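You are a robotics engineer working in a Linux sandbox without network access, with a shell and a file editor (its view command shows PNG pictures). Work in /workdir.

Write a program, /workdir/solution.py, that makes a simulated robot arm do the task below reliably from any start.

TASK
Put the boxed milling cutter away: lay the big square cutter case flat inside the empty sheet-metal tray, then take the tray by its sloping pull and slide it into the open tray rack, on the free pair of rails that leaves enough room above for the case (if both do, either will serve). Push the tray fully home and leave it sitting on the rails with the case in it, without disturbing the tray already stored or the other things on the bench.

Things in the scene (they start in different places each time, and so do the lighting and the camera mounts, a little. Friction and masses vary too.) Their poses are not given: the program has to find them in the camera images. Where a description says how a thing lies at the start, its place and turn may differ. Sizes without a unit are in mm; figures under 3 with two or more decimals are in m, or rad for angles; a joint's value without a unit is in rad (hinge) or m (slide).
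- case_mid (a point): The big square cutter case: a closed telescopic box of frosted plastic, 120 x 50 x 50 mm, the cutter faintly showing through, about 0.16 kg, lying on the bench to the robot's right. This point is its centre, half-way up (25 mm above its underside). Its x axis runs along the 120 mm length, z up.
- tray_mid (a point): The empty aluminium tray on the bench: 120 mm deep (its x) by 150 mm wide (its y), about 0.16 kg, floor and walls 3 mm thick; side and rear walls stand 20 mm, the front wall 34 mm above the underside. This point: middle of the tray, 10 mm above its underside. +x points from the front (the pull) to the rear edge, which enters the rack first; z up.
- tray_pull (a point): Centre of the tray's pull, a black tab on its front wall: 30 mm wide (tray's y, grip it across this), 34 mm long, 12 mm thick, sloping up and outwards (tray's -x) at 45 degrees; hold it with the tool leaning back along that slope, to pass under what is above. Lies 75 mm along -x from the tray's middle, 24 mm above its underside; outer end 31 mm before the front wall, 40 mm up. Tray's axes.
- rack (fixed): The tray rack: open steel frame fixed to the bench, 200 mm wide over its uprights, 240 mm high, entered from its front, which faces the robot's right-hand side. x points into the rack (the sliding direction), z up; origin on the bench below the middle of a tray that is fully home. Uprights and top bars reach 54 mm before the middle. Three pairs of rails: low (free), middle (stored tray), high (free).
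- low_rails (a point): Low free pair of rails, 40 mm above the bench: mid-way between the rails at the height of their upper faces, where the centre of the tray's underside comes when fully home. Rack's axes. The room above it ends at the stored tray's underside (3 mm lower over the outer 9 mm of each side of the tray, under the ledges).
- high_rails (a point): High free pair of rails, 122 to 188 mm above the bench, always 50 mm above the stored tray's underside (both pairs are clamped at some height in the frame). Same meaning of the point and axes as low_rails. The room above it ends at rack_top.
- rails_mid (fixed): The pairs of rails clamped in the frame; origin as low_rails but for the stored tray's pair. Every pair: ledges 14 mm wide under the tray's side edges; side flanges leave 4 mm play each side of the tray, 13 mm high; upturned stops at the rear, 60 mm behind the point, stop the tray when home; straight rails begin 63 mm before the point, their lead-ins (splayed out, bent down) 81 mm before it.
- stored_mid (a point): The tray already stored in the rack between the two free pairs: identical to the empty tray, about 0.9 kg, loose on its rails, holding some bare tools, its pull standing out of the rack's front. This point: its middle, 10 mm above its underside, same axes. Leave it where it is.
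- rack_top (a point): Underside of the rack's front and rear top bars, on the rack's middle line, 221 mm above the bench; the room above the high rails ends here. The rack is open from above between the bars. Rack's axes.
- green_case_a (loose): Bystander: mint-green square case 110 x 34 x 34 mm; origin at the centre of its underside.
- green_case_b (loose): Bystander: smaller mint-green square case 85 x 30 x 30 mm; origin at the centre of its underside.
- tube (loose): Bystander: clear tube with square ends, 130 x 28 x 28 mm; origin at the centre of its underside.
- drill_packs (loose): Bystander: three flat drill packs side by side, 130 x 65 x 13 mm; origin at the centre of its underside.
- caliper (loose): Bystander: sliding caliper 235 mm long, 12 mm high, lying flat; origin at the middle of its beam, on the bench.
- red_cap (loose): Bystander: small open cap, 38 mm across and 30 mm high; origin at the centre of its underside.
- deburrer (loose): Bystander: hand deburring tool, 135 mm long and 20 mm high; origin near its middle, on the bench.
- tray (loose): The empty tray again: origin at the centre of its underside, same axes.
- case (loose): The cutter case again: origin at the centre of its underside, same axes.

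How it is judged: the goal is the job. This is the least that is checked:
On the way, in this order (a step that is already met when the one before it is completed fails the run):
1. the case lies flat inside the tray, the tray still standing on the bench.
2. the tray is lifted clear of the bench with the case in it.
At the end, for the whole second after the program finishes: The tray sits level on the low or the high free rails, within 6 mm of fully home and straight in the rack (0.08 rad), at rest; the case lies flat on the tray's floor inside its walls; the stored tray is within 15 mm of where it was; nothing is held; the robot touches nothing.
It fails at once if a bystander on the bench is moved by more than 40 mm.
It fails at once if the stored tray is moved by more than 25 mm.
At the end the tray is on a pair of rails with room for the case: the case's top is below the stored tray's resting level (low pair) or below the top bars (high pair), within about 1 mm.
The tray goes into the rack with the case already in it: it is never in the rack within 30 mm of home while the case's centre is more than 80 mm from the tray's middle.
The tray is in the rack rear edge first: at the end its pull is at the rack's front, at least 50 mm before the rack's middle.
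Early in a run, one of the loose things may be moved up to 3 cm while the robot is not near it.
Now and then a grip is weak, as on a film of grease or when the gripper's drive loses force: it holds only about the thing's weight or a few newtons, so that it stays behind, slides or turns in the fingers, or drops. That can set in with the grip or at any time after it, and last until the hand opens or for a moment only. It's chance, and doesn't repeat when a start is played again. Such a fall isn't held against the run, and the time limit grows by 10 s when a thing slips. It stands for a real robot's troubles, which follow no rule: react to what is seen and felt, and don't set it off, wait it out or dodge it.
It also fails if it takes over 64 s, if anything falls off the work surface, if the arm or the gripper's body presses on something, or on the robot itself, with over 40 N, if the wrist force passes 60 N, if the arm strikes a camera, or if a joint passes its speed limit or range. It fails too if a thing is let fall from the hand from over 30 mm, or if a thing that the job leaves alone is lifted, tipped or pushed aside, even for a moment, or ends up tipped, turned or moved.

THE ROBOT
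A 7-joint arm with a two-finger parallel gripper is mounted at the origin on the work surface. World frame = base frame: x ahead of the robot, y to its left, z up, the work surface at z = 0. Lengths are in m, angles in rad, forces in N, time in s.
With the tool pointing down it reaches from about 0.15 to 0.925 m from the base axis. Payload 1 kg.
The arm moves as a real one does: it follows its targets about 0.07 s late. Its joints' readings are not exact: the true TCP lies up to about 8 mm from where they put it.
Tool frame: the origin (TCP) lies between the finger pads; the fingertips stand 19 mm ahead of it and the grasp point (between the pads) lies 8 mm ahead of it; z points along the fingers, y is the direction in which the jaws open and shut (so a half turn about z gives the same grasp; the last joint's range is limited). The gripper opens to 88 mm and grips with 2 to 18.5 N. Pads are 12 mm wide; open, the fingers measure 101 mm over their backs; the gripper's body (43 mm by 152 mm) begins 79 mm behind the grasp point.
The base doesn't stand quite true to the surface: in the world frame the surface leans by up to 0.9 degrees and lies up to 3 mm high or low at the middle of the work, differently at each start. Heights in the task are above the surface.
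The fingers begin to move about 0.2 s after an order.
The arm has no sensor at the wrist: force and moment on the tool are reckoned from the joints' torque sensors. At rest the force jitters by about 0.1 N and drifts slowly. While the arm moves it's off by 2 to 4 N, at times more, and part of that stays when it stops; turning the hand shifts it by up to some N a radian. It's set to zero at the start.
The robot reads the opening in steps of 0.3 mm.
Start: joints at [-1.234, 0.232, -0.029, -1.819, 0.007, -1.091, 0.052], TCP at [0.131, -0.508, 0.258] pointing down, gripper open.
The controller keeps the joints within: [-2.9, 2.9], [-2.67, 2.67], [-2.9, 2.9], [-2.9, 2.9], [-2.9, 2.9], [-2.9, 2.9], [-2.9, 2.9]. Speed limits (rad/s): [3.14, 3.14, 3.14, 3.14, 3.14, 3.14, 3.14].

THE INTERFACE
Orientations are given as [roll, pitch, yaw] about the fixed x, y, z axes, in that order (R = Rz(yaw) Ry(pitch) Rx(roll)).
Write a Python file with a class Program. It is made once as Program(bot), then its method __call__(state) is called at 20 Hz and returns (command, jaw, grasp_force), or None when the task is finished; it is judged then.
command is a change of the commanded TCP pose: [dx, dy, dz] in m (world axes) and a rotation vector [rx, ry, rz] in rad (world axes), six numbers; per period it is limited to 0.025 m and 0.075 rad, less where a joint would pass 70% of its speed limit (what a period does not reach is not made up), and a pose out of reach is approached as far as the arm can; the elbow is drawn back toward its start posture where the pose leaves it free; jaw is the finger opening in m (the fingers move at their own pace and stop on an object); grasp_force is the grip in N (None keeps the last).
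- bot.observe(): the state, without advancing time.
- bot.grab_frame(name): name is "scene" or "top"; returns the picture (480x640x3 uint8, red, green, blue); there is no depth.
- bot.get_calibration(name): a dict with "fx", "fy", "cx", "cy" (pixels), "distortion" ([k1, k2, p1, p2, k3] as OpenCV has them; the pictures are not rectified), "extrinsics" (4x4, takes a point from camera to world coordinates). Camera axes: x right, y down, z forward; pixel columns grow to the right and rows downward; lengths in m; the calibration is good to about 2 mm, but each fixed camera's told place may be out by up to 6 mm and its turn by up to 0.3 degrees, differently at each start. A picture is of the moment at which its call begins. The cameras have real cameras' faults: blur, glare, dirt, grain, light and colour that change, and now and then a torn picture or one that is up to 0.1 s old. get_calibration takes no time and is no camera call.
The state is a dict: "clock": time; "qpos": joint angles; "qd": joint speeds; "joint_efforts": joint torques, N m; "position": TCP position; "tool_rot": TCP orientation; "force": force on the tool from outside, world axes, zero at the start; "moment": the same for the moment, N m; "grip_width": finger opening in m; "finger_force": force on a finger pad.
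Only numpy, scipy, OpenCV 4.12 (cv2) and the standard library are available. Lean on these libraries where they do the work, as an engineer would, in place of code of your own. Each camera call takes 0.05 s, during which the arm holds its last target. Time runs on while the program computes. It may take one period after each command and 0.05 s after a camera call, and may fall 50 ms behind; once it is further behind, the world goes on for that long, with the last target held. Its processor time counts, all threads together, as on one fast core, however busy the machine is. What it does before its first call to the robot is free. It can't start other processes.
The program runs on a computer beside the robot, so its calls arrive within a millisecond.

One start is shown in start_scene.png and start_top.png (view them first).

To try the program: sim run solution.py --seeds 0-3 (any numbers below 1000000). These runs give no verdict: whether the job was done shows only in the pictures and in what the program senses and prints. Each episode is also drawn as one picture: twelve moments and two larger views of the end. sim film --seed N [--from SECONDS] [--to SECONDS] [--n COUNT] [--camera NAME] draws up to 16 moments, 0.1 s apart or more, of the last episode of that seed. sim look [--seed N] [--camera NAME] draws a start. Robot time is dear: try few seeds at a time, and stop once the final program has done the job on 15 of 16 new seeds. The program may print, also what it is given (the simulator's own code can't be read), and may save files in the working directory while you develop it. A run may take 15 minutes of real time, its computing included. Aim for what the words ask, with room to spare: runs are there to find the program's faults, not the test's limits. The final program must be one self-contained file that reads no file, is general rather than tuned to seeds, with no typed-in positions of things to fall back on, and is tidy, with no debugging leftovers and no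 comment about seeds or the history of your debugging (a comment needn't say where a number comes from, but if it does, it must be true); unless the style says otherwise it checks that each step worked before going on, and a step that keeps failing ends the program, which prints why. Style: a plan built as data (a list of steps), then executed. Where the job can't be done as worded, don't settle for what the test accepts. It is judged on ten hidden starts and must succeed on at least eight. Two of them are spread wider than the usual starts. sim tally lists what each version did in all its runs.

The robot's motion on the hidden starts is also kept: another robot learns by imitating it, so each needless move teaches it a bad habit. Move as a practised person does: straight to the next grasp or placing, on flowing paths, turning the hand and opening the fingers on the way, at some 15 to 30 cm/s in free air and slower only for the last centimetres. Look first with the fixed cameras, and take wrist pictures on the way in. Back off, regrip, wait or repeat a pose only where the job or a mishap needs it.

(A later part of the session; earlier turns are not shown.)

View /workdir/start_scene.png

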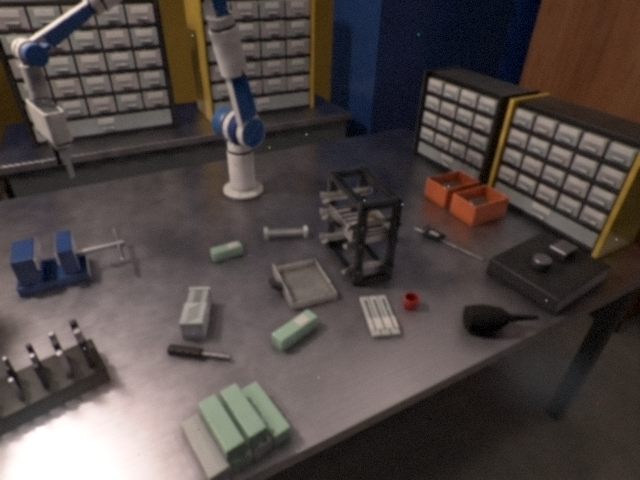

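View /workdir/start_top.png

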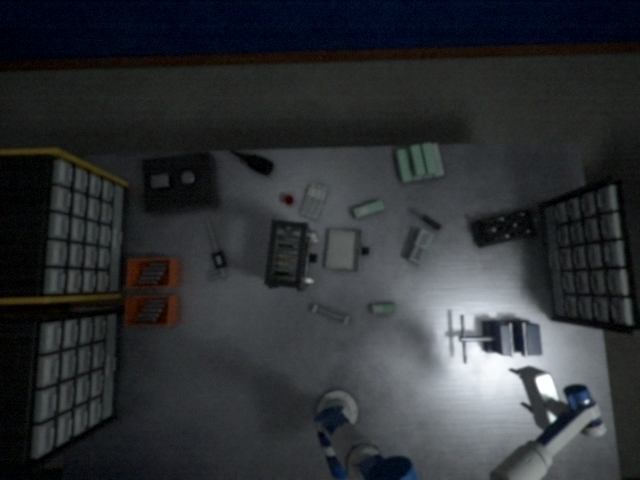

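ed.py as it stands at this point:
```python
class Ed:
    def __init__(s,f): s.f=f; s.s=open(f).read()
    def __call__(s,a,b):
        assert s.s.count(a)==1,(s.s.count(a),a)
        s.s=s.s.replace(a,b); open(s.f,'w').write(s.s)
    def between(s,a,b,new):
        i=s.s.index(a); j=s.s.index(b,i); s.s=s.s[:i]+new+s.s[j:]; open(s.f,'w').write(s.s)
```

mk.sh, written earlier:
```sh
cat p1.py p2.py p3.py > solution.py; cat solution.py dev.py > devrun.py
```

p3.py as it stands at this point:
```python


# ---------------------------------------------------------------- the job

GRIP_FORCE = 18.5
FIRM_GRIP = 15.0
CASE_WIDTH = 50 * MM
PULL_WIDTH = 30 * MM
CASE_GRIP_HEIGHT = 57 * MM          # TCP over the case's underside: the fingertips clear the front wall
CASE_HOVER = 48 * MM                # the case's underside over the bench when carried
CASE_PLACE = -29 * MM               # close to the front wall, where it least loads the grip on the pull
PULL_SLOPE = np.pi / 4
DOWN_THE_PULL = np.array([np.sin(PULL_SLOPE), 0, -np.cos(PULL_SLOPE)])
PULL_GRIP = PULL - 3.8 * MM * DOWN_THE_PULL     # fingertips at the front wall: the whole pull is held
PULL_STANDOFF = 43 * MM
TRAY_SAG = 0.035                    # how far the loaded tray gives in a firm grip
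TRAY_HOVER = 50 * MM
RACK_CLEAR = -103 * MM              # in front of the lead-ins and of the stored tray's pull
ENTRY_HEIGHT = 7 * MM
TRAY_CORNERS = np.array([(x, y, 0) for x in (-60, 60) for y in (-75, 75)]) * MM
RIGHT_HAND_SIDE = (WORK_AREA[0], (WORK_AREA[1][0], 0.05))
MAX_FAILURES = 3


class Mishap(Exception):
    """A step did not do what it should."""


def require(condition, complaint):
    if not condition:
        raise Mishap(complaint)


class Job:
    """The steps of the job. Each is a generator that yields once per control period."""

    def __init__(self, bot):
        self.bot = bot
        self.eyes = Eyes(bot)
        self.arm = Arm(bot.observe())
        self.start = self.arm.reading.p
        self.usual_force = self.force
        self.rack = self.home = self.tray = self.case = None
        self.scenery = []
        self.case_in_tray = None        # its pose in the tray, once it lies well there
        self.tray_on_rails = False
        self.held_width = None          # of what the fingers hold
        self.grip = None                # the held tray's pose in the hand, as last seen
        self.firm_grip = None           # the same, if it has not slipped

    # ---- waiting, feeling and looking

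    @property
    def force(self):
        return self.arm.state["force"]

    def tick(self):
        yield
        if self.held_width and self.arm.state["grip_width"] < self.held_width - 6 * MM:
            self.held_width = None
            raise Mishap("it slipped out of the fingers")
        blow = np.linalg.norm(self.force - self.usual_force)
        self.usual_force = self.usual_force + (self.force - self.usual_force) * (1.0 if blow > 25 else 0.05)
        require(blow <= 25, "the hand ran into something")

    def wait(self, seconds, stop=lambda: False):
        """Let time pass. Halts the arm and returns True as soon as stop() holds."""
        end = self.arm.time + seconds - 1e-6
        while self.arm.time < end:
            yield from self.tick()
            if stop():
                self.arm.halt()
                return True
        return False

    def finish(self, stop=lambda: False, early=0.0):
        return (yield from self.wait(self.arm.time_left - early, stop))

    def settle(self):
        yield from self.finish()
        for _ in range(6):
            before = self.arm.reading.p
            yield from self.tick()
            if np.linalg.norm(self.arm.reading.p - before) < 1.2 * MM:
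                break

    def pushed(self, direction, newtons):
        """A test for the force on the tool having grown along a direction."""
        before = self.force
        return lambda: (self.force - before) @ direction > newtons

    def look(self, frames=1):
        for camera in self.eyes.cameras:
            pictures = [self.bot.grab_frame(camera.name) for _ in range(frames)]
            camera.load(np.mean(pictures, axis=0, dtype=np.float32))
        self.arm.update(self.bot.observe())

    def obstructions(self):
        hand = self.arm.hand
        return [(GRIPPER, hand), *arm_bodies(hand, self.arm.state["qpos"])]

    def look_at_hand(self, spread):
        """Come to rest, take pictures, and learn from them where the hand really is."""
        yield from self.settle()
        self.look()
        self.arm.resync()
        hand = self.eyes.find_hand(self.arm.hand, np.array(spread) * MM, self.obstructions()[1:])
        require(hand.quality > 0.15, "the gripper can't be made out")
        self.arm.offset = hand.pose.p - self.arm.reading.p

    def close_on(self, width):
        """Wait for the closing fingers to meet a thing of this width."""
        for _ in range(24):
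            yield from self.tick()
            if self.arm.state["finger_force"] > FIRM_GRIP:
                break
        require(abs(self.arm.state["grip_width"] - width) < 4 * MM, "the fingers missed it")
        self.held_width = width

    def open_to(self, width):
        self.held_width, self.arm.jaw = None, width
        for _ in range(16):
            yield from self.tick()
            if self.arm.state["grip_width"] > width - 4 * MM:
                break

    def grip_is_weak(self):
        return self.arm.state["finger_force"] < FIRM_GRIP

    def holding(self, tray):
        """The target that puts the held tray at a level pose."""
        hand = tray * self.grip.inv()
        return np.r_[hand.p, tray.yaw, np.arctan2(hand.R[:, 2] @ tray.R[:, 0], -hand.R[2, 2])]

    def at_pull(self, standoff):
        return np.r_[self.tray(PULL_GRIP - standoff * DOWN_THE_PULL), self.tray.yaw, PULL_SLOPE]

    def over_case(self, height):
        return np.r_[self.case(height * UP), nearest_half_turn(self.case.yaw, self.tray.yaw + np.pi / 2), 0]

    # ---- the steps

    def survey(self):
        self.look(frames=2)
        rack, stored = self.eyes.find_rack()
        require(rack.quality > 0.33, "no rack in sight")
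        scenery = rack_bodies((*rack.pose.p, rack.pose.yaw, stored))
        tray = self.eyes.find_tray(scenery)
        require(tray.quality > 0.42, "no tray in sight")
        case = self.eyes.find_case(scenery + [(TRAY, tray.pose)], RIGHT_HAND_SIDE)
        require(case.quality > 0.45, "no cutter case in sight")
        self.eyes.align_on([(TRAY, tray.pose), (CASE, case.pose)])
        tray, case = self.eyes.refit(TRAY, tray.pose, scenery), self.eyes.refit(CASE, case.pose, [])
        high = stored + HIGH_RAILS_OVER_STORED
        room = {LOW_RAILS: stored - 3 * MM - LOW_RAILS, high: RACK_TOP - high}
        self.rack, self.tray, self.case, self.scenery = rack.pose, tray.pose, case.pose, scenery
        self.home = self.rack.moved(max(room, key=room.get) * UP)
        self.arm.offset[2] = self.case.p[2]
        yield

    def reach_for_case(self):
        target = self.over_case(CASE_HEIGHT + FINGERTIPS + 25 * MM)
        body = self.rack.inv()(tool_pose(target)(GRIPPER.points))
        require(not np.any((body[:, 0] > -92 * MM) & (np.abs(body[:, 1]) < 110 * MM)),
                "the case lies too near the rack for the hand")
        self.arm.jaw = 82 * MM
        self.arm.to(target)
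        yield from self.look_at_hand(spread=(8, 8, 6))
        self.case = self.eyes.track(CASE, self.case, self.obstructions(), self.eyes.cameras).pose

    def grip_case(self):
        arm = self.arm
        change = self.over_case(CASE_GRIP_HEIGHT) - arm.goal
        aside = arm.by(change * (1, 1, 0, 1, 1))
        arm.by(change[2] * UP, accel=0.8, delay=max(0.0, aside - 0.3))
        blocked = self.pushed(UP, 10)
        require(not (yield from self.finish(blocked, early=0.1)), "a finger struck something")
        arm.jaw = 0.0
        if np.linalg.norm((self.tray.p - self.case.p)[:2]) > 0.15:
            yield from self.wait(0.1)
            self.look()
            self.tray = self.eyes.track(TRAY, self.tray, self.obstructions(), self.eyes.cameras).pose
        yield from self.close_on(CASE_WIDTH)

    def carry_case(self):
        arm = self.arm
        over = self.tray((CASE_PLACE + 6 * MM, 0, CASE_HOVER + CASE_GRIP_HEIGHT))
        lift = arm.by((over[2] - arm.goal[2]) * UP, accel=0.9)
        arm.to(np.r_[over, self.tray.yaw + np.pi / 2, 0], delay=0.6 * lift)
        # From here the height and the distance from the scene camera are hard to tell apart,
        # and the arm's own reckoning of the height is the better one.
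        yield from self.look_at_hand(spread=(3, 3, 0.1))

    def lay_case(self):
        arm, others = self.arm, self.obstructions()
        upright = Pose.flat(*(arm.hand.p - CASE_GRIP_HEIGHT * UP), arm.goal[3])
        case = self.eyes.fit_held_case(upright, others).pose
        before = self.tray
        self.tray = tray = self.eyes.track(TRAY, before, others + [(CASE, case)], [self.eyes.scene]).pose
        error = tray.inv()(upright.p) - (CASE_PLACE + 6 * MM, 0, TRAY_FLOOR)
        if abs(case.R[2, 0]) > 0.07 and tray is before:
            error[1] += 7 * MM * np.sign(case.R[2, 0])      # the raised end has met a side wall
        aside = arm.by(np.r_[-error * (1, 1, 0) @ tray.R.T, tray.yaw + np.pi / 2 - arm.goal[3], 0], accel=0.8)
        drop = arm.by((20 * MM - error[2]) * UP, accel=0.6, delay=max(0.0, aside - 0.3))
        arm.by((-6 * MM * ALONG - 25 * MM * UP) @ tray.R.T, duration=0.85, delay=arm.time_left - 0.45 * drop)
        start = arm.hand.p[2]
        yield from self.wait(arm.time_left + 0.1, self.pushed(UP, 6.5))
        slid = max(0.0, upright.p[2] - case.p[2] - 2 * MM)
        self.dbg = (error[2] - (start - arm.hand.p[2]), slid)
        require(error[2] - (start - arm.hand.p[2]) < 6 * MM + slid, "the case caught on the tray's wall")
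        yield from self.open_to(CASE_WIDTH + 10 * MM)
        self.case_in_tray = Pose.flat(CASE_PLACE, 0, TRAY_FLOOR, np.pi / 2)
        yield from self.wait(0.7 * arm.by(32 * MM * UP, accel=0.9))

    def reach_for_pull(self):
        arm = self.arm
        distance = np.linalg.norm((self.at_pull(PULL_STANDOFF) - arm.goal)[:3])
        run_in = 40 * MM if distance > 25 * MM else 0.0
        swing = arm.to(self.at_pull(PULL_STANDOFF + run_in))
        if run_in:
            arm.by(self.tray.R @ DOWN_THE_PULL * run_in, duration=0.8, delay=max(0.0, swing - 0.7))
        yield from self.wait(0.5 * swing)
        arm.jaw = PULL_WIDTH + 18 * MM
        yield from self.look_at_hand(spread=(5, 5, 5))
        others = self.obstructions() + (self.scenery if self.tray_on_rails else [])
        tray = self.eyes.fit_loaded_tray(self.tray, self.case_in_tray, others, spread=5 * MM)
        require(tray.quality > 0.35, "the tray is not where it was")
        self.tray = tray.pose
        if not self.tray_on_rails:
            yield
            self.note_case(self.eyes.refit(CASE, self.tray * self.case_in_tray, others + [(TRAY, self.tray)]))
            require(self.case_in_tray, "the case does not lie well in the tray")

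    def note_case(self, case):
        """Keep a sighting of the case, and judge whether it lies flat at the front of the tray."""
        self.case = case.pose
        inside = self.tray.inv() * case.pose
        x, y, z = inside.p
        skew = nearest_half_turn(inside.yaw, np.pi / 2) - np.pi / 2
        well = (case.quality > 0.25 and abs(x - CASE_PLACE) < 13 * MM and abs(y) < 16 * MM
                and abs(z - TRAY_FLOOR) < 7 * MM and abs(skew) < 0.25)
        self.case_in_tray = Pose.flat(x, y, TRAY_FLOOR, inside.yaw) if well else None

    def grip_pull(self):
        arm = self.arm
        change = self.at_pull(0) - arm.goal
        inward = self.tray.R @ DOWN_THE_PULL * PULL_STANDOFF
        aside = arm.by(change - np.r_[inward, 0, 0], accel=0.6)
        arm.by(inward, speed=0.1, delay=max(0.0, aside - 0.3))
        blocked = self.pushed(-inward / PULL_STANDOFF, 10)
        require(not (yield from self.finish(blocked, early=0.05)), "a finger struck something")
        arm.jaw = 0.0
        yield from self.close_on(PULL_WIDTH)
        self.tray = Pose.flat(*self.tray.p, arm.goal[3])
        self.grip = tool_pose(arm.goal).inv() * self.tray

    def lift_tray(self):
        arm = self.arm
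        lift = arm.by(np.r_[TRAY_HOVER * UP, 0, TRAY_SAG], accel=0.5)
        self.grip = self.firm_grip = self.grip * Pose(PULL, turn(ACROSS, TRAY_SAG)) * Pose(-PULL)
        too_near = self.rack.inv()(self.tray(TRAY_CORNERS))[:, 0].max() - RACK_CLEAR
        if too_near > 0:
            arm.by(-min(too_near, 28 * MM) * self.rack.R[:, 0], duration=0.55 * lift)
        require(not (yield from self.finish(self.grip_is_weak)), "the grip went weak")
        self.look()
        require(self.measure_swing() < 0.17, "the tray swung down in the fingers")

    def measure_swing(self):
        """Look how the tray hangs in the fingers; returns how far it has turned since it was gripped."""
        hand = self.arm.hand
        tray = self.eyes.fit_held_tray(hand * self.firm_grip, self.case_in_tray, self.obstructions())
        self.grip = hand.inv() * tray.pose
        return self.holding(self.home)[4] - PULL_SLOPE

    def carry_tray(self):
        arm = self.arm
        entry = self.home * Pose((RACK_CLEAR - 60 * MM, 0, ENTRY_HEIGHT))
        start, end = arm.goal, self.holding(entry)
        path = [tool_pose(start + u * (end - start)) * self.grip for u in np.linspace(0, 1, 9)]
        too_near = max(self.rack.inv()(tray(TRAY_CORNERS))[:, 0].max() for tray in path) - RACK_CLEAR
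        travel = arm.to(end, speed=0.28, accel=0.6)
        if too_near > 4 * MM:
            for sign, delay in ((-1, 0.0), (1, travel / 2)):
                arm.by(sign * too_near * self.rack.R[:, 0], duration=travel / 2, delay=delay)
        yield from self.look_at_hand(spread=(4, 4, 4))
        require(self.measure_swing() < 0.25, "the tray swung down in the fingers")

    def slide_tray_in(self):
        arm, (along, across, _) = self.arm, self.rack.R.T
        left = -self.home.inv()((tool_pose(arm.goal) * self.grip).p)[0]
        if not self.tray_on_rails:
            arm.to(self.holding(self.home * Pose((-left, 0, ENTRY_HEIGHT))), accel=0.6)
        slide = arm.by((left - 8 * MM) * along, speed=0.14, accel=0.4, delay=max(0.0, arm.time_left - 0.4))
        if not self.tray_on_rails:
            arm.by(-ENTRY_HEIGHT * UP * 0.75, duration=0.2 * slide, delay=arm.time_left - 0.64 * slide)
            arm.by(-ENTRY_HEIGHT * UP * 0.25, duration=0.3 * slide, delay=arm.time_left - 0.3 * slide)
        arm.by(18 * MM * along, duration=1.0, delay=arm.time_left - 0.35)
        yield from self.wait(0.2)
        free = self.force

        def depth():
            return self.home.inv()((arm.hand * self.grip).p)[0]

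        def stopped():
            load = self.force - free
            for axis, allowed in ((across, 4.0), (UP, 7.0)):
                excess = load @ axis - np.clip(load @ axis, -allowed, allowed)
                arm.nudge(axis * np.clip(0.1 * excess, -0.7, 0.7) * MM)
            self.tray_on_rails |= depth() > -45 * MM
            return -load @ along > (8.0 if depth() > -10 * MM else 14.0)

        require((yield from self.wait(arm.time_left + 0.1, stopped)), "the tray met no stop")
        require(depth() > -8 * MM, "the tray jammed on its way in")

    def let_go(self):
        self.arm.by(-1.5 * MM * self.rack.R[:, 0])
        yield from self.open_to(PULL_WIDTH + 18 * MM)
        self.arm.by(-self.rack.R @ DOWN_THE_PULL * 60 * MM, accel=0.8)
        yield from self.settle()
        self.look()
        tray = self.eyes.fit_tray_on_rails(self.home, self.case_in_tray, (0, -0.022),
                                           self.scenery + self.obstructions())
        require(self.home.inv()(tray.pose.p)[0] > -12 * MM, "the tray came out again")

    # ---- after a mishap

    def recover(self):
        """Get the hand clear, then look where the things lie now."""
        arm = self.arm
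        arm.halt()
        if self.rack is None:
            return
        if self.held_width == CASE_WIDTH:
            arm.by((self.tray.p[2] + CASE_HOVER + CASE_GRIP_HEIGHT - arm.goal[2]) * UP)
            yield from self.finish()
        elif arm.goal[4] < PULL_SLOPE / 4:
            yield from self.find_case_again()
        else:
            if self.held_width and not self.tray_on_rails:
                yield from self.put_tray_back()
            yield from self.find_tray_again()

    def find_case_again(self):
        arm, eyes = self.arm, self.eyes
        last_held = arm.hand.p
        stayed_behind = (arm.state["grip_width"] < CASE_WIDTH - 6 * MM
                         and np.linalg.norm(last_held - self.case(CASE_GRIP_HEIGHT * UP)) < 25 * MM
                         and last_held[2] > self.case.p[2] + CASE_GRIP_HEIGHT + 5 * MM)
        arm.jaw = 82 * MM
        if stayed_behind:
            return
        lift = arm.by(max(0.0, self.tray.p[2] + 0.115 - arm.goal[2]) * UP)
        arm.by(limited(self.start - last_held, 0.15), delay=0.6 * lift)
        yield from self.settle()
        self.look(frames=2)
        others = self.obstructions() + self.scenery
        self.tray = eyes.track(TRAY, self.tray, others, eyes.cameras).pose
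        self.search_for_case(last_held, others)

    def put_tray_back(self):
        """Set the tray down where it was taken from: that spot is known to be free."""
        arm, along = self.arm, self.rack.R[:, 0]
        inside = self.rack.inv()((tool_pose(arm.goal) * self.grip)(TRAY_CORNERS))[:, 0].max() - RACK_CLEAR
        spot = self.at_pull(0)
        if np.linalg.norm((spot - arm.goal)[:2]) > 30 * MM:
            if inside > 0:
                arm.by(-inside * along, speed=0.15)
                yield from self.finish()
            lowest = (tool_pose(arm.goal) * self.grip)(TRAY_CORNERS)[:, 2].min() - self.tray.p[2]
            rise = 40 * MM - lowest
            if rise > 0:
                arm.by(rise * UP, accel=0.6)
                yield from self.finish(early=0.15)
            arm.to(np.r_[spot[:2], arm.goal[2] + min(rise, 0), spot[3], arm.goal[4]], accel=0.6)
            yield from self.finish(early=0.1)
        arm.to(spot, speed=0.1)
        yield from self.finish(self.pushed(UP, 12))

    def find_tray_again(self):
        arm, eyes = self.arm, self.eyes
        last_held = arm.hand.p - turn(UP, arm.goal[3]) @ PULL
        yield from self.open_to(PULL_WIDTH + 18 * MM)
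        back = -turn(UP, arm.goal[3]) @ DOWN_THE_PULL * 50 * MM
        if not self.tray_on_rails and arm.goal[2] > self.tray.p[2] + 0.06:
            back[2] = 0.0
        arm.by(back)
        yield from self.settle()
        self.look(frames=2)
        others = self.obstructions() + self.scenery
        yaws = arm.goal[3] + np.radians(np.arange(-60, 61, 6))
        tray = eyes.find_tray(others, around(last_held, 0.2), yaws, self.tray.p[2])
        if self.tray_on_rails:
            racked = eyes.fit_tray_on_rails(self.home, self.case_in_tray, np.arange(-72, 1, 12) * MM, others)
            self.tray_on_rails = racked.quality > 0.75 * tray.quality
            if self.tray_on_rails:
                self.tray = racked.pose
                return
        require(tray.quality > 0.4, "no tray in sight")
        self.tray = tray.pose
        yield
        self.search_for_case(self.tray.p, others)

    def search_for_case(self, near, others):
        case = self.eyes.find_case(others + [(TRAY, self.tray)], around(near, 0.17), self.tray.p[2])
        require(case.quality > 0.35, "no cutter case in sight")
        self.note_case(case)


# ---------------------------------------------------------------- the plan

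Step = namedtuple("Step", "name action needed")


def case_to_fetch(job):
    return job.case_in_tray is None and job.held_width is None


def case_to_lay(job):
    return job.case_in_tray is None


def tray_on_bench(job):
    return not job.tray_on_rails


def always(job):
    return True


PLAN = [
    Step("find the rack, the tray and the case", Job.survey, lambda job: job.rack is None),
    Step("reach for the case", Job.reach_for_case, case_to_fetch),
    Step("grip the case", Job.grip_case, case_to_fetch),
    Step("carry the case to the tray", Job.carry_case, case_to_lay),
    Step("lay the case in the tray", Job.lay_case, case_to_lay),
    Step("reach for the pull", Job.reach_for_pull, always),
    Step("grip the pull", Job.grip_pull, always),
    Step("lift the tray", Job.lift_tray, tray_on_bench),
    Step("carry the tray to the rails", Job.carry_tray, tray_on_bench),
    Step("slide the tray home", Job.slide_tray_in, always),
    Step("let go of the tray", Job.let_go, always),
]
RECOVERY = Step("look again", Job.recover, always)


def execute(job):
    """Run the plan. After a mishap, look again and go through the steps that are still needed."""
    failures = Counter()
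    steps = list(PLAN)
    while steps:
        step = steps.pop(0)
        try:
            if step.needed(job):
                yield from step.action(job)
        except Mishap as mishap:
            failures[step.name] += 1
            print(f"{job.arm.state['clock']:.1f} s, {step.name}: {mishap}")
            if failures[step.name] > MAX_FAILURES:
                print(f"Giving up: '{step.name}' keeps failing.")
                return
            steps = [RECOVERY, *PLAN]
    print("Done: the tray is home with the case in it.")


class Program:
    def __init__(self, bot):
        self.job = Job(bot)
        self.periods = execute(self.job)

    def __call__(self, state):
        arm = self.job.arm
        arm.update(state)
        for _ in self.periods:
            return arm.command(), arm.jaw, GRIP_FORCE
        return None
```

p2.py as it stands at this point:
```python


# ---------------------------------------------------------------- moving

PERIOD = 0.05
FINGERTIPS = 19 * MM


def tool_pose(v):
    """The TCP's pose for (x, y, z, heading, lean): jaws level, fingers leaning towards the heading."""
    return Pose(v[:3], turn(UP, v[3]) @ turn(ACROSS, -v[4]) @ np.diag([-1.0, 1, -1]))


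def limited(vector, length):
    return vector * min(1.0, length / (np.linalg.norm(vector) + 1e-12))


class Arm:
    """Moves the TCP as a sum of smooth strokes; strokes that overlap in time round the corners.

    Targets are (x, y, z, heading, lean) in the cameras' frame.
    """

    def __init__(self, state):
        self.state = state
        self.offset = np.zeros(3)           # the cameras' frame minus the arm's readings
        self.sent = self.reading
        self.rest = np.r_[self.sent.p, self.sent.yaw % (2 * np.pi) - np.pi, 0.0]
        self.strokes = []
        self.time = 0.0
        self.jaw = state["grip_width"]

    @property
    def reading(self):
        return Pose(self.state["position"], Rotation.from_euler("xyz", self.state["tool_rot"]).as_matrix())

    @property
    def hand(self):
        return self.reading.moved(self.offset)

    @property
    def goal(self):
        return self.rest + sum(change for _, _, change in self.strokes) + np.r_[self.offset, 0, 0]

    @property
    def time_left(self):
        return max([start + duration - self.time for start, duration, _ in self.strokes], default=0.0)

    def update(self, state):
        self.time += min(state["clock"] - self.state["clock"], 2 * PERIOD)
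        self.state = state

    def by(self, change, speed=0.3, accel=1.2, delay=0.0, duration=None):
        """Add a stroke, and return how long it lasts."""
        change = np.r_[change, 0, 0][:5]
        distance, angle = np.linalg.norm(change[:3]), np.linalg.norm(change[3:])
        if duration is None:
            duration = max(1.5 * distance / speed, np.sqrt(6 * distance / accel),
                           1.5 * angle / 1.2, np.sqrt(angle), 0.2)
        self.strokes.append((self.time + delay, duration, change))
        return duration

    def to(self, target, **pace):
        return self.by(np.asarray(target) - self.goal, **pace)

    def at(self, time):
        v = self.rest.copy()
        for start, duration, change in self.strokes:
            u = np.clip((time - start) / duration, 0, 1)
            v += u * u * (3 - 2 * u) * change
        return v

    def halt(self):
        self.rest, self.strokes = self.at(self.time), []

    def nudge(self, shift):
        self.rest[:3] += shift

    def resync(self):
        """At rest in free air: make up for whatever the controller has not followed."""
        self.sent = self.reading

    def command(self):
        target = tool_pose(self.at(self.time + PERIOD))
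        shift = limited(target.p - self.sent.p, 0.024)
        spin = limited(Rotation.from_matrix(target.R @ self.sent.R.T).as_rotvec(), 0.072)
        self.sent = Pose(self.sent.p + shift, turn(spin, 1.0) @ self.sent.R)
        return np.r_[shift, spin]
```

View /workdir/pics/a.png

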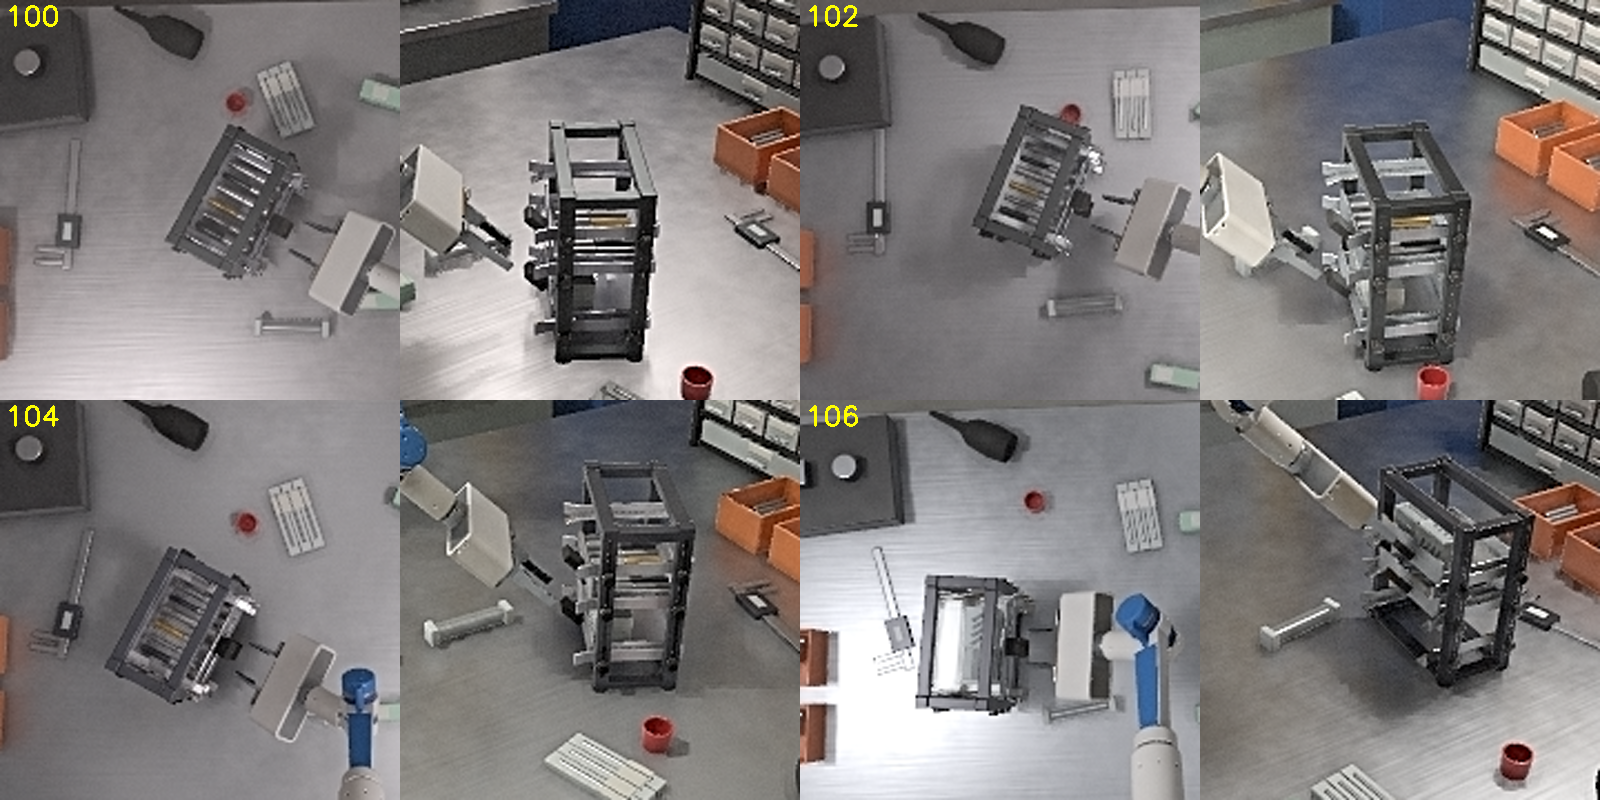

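```bash
cd /workdir && cat > e1.py <<'E'
from ed import Ed
R=Ed('p3.py')
R("""        arm.by((-6 * MM * ALONG - 25 * MM * UP) @ tray.R.T, duration=0.85, delay=arm.time_left - 0.45 * drop)
""","""        arm.by((-6 * MM * ALONG - 17 * MM * UP) @ tray.R.T, duration=0.6, delay=arm.time_left - 0.45 * drop)
        arm.by(-9 * MM * UP, duration=0.9, delay=arm.time_left - 0.3)
""")
R("""        yield from self.open_to(CASE_WIDTH + 10 * MM)
""","""        arm.by(0.7 * MM * UP)
        yield from self.open_to(CASE_WIDTH + 10 * MM)
""")
R("(1.0 if blow > 25 else 0.05)","(1.0 if blow > COLLISION else 0.05)")
R("require(blow <= 25,","require(blow <= COLLISION,")
R("FIRM_GRIP = 15.0\n","FIRM_GRIP = 15.0\nCOLLISION = 28.0\n")
R=Ed('p2.py')
R("1.5 * angle / 1.2","1.5 * angle / 1.35")
E
python3 e1.py
cat >> dev.py <<'E'
CUR=['',0.0,Counter()]
def _named(step):
    def act(j):
        CUR[0]=step.action.__name__; CUR[1]=j.arm.state['clock']; CUR[2][CUR[0]]+=1
        yield from step.action(j)
    return step._replace(action=act)
PLAN[:]=[_named(s) for s in PLAN]; RECOVERY=_named(RECOVERY)
E
cat > mkf.py <<'E'
import sys
# name step delay duration kind value
name,step,delay,dur,kind,val=sys.argv[1:7]
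open(name+'.py','w').write(open('devrun.py').read()+f'''
_T=[None]
def FAULT(s,j,st,r):
    if _T[0] is None and CUR[0]=={step!r} and st['clock']>=CUR[1]+{delay}: _T[0]=st['clock']; print('FAULT at',st['clock'])
    if _T[0] is not None and r[1]>0: _T[0]=-1e9
    if _T[0] is not None and st['clock']<_T[0]+{dur}:
        return (r[0],{val},r[2]) if {kind!r}=='jaw' else (r[0],r[1],{val})
    return r
'''+('''
_up=Arm.update
def up(a,st):
    if _T[0] is not None and _T[0]>0 and st['grip_width']>.01: st=dict(st,finger_force=18.5)
    _up(a,st)
Arm.update=up
''' if kind=='grease' else ''))
E
sh mk.sh
python3 mkf.py fa carry_case 0.0 0.5 jaw 0.053; python3 mkf.py fb carry_case 0.8 0.4 jaw 0.054;  python3 mkf.py fc lift_tray 0 99 grease 2; python3 mkf.py fd carry_tray 0.4 99 grease 2
(sim run fa.py --seeds 110; sim run fb.py --seeds 111; sim run fc.py --seeds 112; sim run fd.py --seeds 113 ) 2>&1
```

```text
seed 110: ran (25.67 s, 2.48 s of it while the program computed)
  peaks (forces smoothed over 0.04 s; joint_speed as a share of its limit): {'wrist_N': 19.54, 'joint_speed': 0.34}
  printed:
       0.2 find_rack [512.4 169.    0. ] 1.27 q1.04 h 78
       0.2 find_tray [555.3   0.5  -0.9] 1.20 q1.03 
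       0.2 find_case [ 422.  -230.6   -1. ] -0.00 q0.91 
       0.2 refit [0.2 0.1 0.1] 0.00 q1.03 pitch -0.000
       0.2 refit [0.3 0.1 0.1] 0.00 q0.91 pitch -0.000
       4.1 find_hand [0.6 3.6 7.5] 0.00 q0.89 
       4.1 track [0. 0. 0.] -0.00 q0.73 0.73 0.74
       4.8 track [0. 0. 0.] 0.00 q1.02 1.02 1.02
    FAULT at 5.0667
    5.9 s, carry the case to the tray: it slipped out of the fingers
       7.2 track [-23.9   3.6   0. ] -0.01 q1.02 0.35 1.02
       7.2 find_case [ 421.8 -229.4   -0.7] -0.00 q0.91 
       8.2 find_hand [-3.8  4.4  4.7] 0.00 q0.89 
       8.2 track [0. 0. 0.] 0.00 q0.70 0.70 0.70
       8.8 track [0. 0. 0.] 0.00 q0.98 0.98 0.98
       10.7 find_hand [-5.7  2.2  4.7] 0.00 q0.86 
       10.7 fit_held_case [1.4 0.  0.3] -0.00 q0.78 pitch -0.027
       10.7 track [0. 0. 0.] 0.00 q0.86 0.86 0.86
       laid [0.9 0. ]
       14.6 find_hand [-10.9   2.8  -2.3] 0.00 q0.90 
       14.6 fit_loaded_tray [-1.5  0.4 -0.4] -0.00 q0.87 pitch -0.000
       14.7 refit [ 2.4 -0.2  0.3] -0.00 q0.91 pitch -0.000
    15.8 s, lift the tray: the grip went weak
       17.2 find_tray [543.3 -16.3  -1.5] 1.18 q0.88 
       17.4 find_case [530.1 -43.4   2.2] -0.38 q0.96 
       laid [0.9 0. ]
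       17.9 find_hand [-13.9   3.7  -4.4] 0.00 q0.89 
       17.9 fit_loaded_tray [-1.   0.6 -0.2] 0.00 q0.86 pitch -0.000
       18.0 refit [0.2 0.9 0.5] 0.00 q0.93 pitch -0.000
       19.8 fit_held_tray [1.7 0.  0.5] 0.00 q0.78 pitch -0.006
       21.1 find_hand [-11.5   4.5   1.7] 0.00 q0.85 
       21.1 fit_held_tray [ 0.8  0.  -1.3] 0.00 q0.88 pitch -0.013
       23.2 stop at [ 0.7 -1.3  2. ] rails 128 q [-0.4  0.3  0.3 -2.1  1.  -0.9  1. ]
       24.4 fit_tray_on_rails [-1.2 -1.8 -0.4] -0.01 q1.07 pitch -0.000
    Done: the tray is home with the case in it.
       logs/r2046223.pkl
seed 110 drawn, picture: /workdir/pics/film_78_110.png
1 run
seed 111: stopped at 22.29 s: the force at the wrist passed 60 N (22.29 s, 2.65 s of it while the program computed)
  peaks (forces smoothed over 0.04 s; joint_speed as a share of its limit): {'wrist_N': 63.01, 'joint_speed': 0.42}
  printed:
       0.2 find_rack [493.9  80.    0. ] 1.34 q0.80 h 126
       0.2 find_tray [446.7 -89.3   2.6] 1.22 q0.79 
       0.2 find_case [ 521.6 -262.     3.2] -0.11 q0.76 
       0.2 refit [-0.7 -0.1 -0.4] -0.00 q0.80 pitch -0.000
       0.2 refit [-0.1 -0.4  0. ] 0.00 q0.76 pitch -0.000
       4.3 find_hand [ 0.8  0.4 -1.9] 0.00 q0.47 
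       4.3 track [0. 0. 0.] -0.00 q0.45 0.45 0.45
       4.9 track [  2.2 -24.1   0. ] 0.02 q0.75 0.20 0.75
    FAULT at 5.925
       6.5 find_hand [-0.2 -2.3 -1.9] 0.00 q0.44 
       6.5 fit_held_case [-1.2  0.  -1.5] 0.00 q0.20 pitch 0.023
       6.5 track [0. 0. 0.] 0.00 q0.50 0.50 0.50
    6.6 s, lay the case in the tray: it slipped out of the fingers
       7.9 track [0. 0. 0.] 0.00 q0.80 0.80 0.80
       7.9 find_case [473.7 -85.2   4.3] -0.16 q0.64 
    7.9 s, reach for the case: the case lies too near the rack for the hand
       9.4 track [0. 0. 0.] 0.00 q0.75 0.75 0.75
       9.4 find_case [473.5 -85.1   4.2] -0.17 q0.70 
    9.4 s, reach for the case: the case lies too near the rack for the hand
       10.8 track [0. 0. 0.] 0.00 q0.80 0.80 0.81
       10.8 find_case [ 269.  -442.1   -9.9] -0.06 q0.39 
       12.1 find_hand [ 7.  -2.1 -1.8] 0.00 q0.43 
       12.1 track [0. 0. 0.] -0.00 q0.31 0.31 0.32
       12.7 track [0. 0. 0.] 0.00 q0.69 0.69 0.71
    13.9 s, grip the case: the fingers missed it
       15.5 track [0. 0. 0.] 0.00 q0.78 0.78 0.79
       15.5 find_case [ 251.9 -509.1   10.7] -1.56 q0.45 
       17.5 find_hand [ 1.5 -2.9 -4.4] 0.00 q0.51 
       17.5 track [0. 0. 0.] -0.00 q0.36 0.36 0.37
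       18.1 track [0. 0. 0.] 0.00 q0.70 0.70 0.70
    19.4 s, grip the case: the fingers missed it
       20.9 track [0. 0. 0.] 0.00 q0.77 0.77 0.78
       20.9 find_case [ 243.  -627.6   -8.1] -0.02 q0.55 
    22.2 s, reach for the case: the hand ran into something
seed 111 drawn, picture: /workdir/pics/film_79_111.png
1 run
seed 112: ran (34.33 s, 2.63 s of it while the program computed)
  peaks (forces smoothed over 0.04 s; joint_speed as a share of its limit): {'wrist_N': 19.07, 'joint_speed': 0.32}
  printed:
       0.2 find_rack [452.3 326.    0. ] 1.05 q0.73 h 126
       0.2 find_tray [642.9 -66.8  -1. ] 1.35 q0.86 
       0.2 find_case [ 425.8 -307.     1.3] 0.16 q0.93 
       0.2 refit [ 0.6 -0.  -0.1] 0.00 q0.85 pitch -0.000
       0.2 refit [0.4 0.4 0.3] 0.00 q0.96 pitch -0.000
       4.0 find_hand [ 3.4 11.3  2.6] 0.00 q0.79 
       4.0 track [0. 0. 0.] 0.00 q0.58 0.58 0.59
       4.7 track [10.6 26.5  0. ] 0.01 q0.75 0.23 0.75
       6.9 find_hand [ 1.  12.2  2.6] 0.00 q0.83 
       6.9 fit_held_case [ 0.2  0.  -0.5] -0.00 q0.47 pitch -0.004
       6.9 track [0. 0. 0.] -0.00 q0.52 0.52 0.52
       laid [2.6 0. ]
       10.7 find_hand [ 3.3 10.3  1.3] 0.00 q0.84 
       10.7 fit_loaded_tray [ 0.6 -0.2  0.5] 0.00 q0.74 pitch -0.000
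       10.8 refit [ 0.  -0.3 -0. ] 0.00 q0.74 pitch -0.000
    FAULT at 11.7333
       12.6 fit_held_tray [2.1 0.  1.5] 0.00 q0.63 pitch 0.344
    12.6 s, lift the tray: the tray swung down in the fingers
       14.6 find_tray [621.1 -46.1  -0.5] 1.32 q0.68 
       14.7 find_case [627.2 -14.4   2.1] -0.21 q0.92 
       16.9 find_hand [ 0.7 12.4  2.4] 0.00 q0.79 
       16.9 track [0. 0. 0.] -0.00 q0.65 0.65 0.65
       18.9 find_hand [ 0.9 11.6  2.4] 0.00 q0.82 
       18.9 fit_held_case [ 0.4 -0.   0.3] 0.00 q0.48 pitch -0.008
       18.9 track [0. 0. 0.] -0.00 q0.51 0.51 0.51
       laid [0.2 0. ]
       22.8 find_hand [3.4 9.9 1.1] 0.00 q0.83 
       22.8 fit_loaded_tray [1.6 0.2 0.1] 0.00 q0.72 pitch -0.000
       22.9 refit [-0.  -1.4  0.8] -0.01 q0.74 pitch -0.000
    24.0 s, lift the tray: the grip went weak
       25.4 find_tray [621.9 -41.    1.1] 1.31 q0.72 
       25.6 find_case [614.3 -67.1   2.8] -0.28 q0.83 
       laid [0.2 0. ]
       26.1 find_hand [2.5 9.8 0.7] 0.00 q0.83 
       26.1 fit_loaded_tray [ 0.3  1.5 -1.4] -0.00 q0.70 pitch -0.000
       26.2 refit [ 1.4 -0.5 -0.2] -0.01 q0.75 pitch -0.000
       28.1 fit_held_tray [1.2 0.  1.3] 0.00 q0.73 pitch 0.008
       30.1 find_hand [1.6 7.3 3.5] 0.00 q0.89 
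       30.1 fit_held_tray [ 3.2 -0.  10.7] 0.00 q0.71 pitch 0.113
       31.8 stop at [-5.2 -2.1  7. ] rails 40 q [ 0.   0.5  0.1 -2.5  2.1 -0.8  0.1]
       33.0 fit_tray_on_rails [-1.1  2.6  0. ] -0.01 q1.26 pitch -0.000
    Done: the tray is home with the case in it.
       logs/r2054061.pkl
seed 112 drawn, picture: /workdir/pics/film_80_112.png
1 run
seed 113: ran (34.74 s, 2.64 s of it while the program computed)
  peaks (forces smoothed over 0.04 s; joint_speed as a share of its limit): {'wrist_N': 18.85, 'joint_speed': 0.36}
  printed:
       0.2 find_rack [497.7 216.9   0. ] 1.21 q0.91 h 112
       0.2 find_tray [ 420.5 -137.9   -3.3] 1.26 q1.02 
       0.2 find_case [ 504.8 -321.3   -0.8] 0.31 q0.91 
       0.2 refit [-0.6  0.   0.3] 0.01 q1.02 pitch -0.000
       0.2 refit [-0.3 -0.2 -0.5] 0.00 q0.91 pitch -0.000
       4.3 find_hand [-1.1  6.  -7.7] 0.00 q0.60 
       4.3 track [0. 0. 0.] -0.00 q0.63 0.63 0.62
       4.9 track [0. 0. 0.] 0.00 q0.96 0.96 0.96
       6.7 find_hand [-1.3  7.7 -7.7] 0.00 q0.59 
       6.7 fit_held_case [-1.3  0.  -0.9] 0.00 q0.32 pitch 0.027
       6.7 track [21.6 -8.5  0. ] 0.00 q0.80 0.22 0.80
       laid [3.2 0. ]
       10.5 find_hand [4.  6.8 0.2] 0.00 q0.73 
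       10.5 fit_loaded_tray [-0.2 -0.5 -0.1] 0.00 q0.88 pitch -0.000
       10.6 refit [ 1.  -2.2  0.3] 0.00 q0.71 pitch -0.000
       12.4 fit_held_tray [ 0.5  0.  -2. ] 0.00 q0.86 pitch 0.004
    FAULT at 12.8667
       14.0 find_hand [1.3 6.3 0.1] 0.00 q0.73 
       14.0 fit_held_tray [ 6.3  0.  -1.5] 0.00 q0.83 pitch 0.393
    14.0 s, carry the tray to the rails: the tray swung down in the fingers
       18.4 find_tray [ 441.  -115.3   -1.9] 1.30 q0.90 
       18.6 find_case [448.7 -87.8   0.1] -0.27 q0.72 
       20.8 find_hand [ 5.8  6.2 -2.6] 0.00 q0.59 
       20.8 track [0. 0. 0.] -0.00 q0.39 0.39 0.40
       22.7 find_hand [ 6.1  6.3 -2.6] 0.00 q0.66 
       22.7 fit_held_case [-0.8 -0.   1.2] 0.00 q0.36 pitch 0.016
       22.7 track [0. 0. 0.] -0.00 q0.78 0.78 0.79
       laid [-1.2  0. ]
       26.6 find_hand [4.7 6.3 1.3] 0.00 q0.73 
       26.6 fit_loaded_tray [-2.3  0.3 -0.7] 0.00 q0.87 pitch -0.000
       26.8 refit [ 0.9 -3.4 -0.3] 0.00 q0.72 pitch -0.000
       28.6 fit_held_tray [ 0.7 -0.  -1.9] 0.00 q0.84 pitch 0.001
       30.2 find_hand [1.9 6.6 0.2] 0.00 q0.74 
       30.2 fit_held_tray [ 2.2 -0.   0.8] 0.00 q0.79 pitch 0.032
       32.2 stop at [ 0.2 -0.8 -1.7] rails 40 q [-0.4  0.5  0.3 -2.3  1.4 -0.7  0.5]
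       33.4 fit_tray_on_rails [ 0.4  1.5 -0.7] -0.01 q1.73 pitch -0.000
    Done: the tray is home with the case in it.
       logs/r2058475.pkl
seed 113 drawn, picture: /workdir/pics/film_81_113.png
1 run
```

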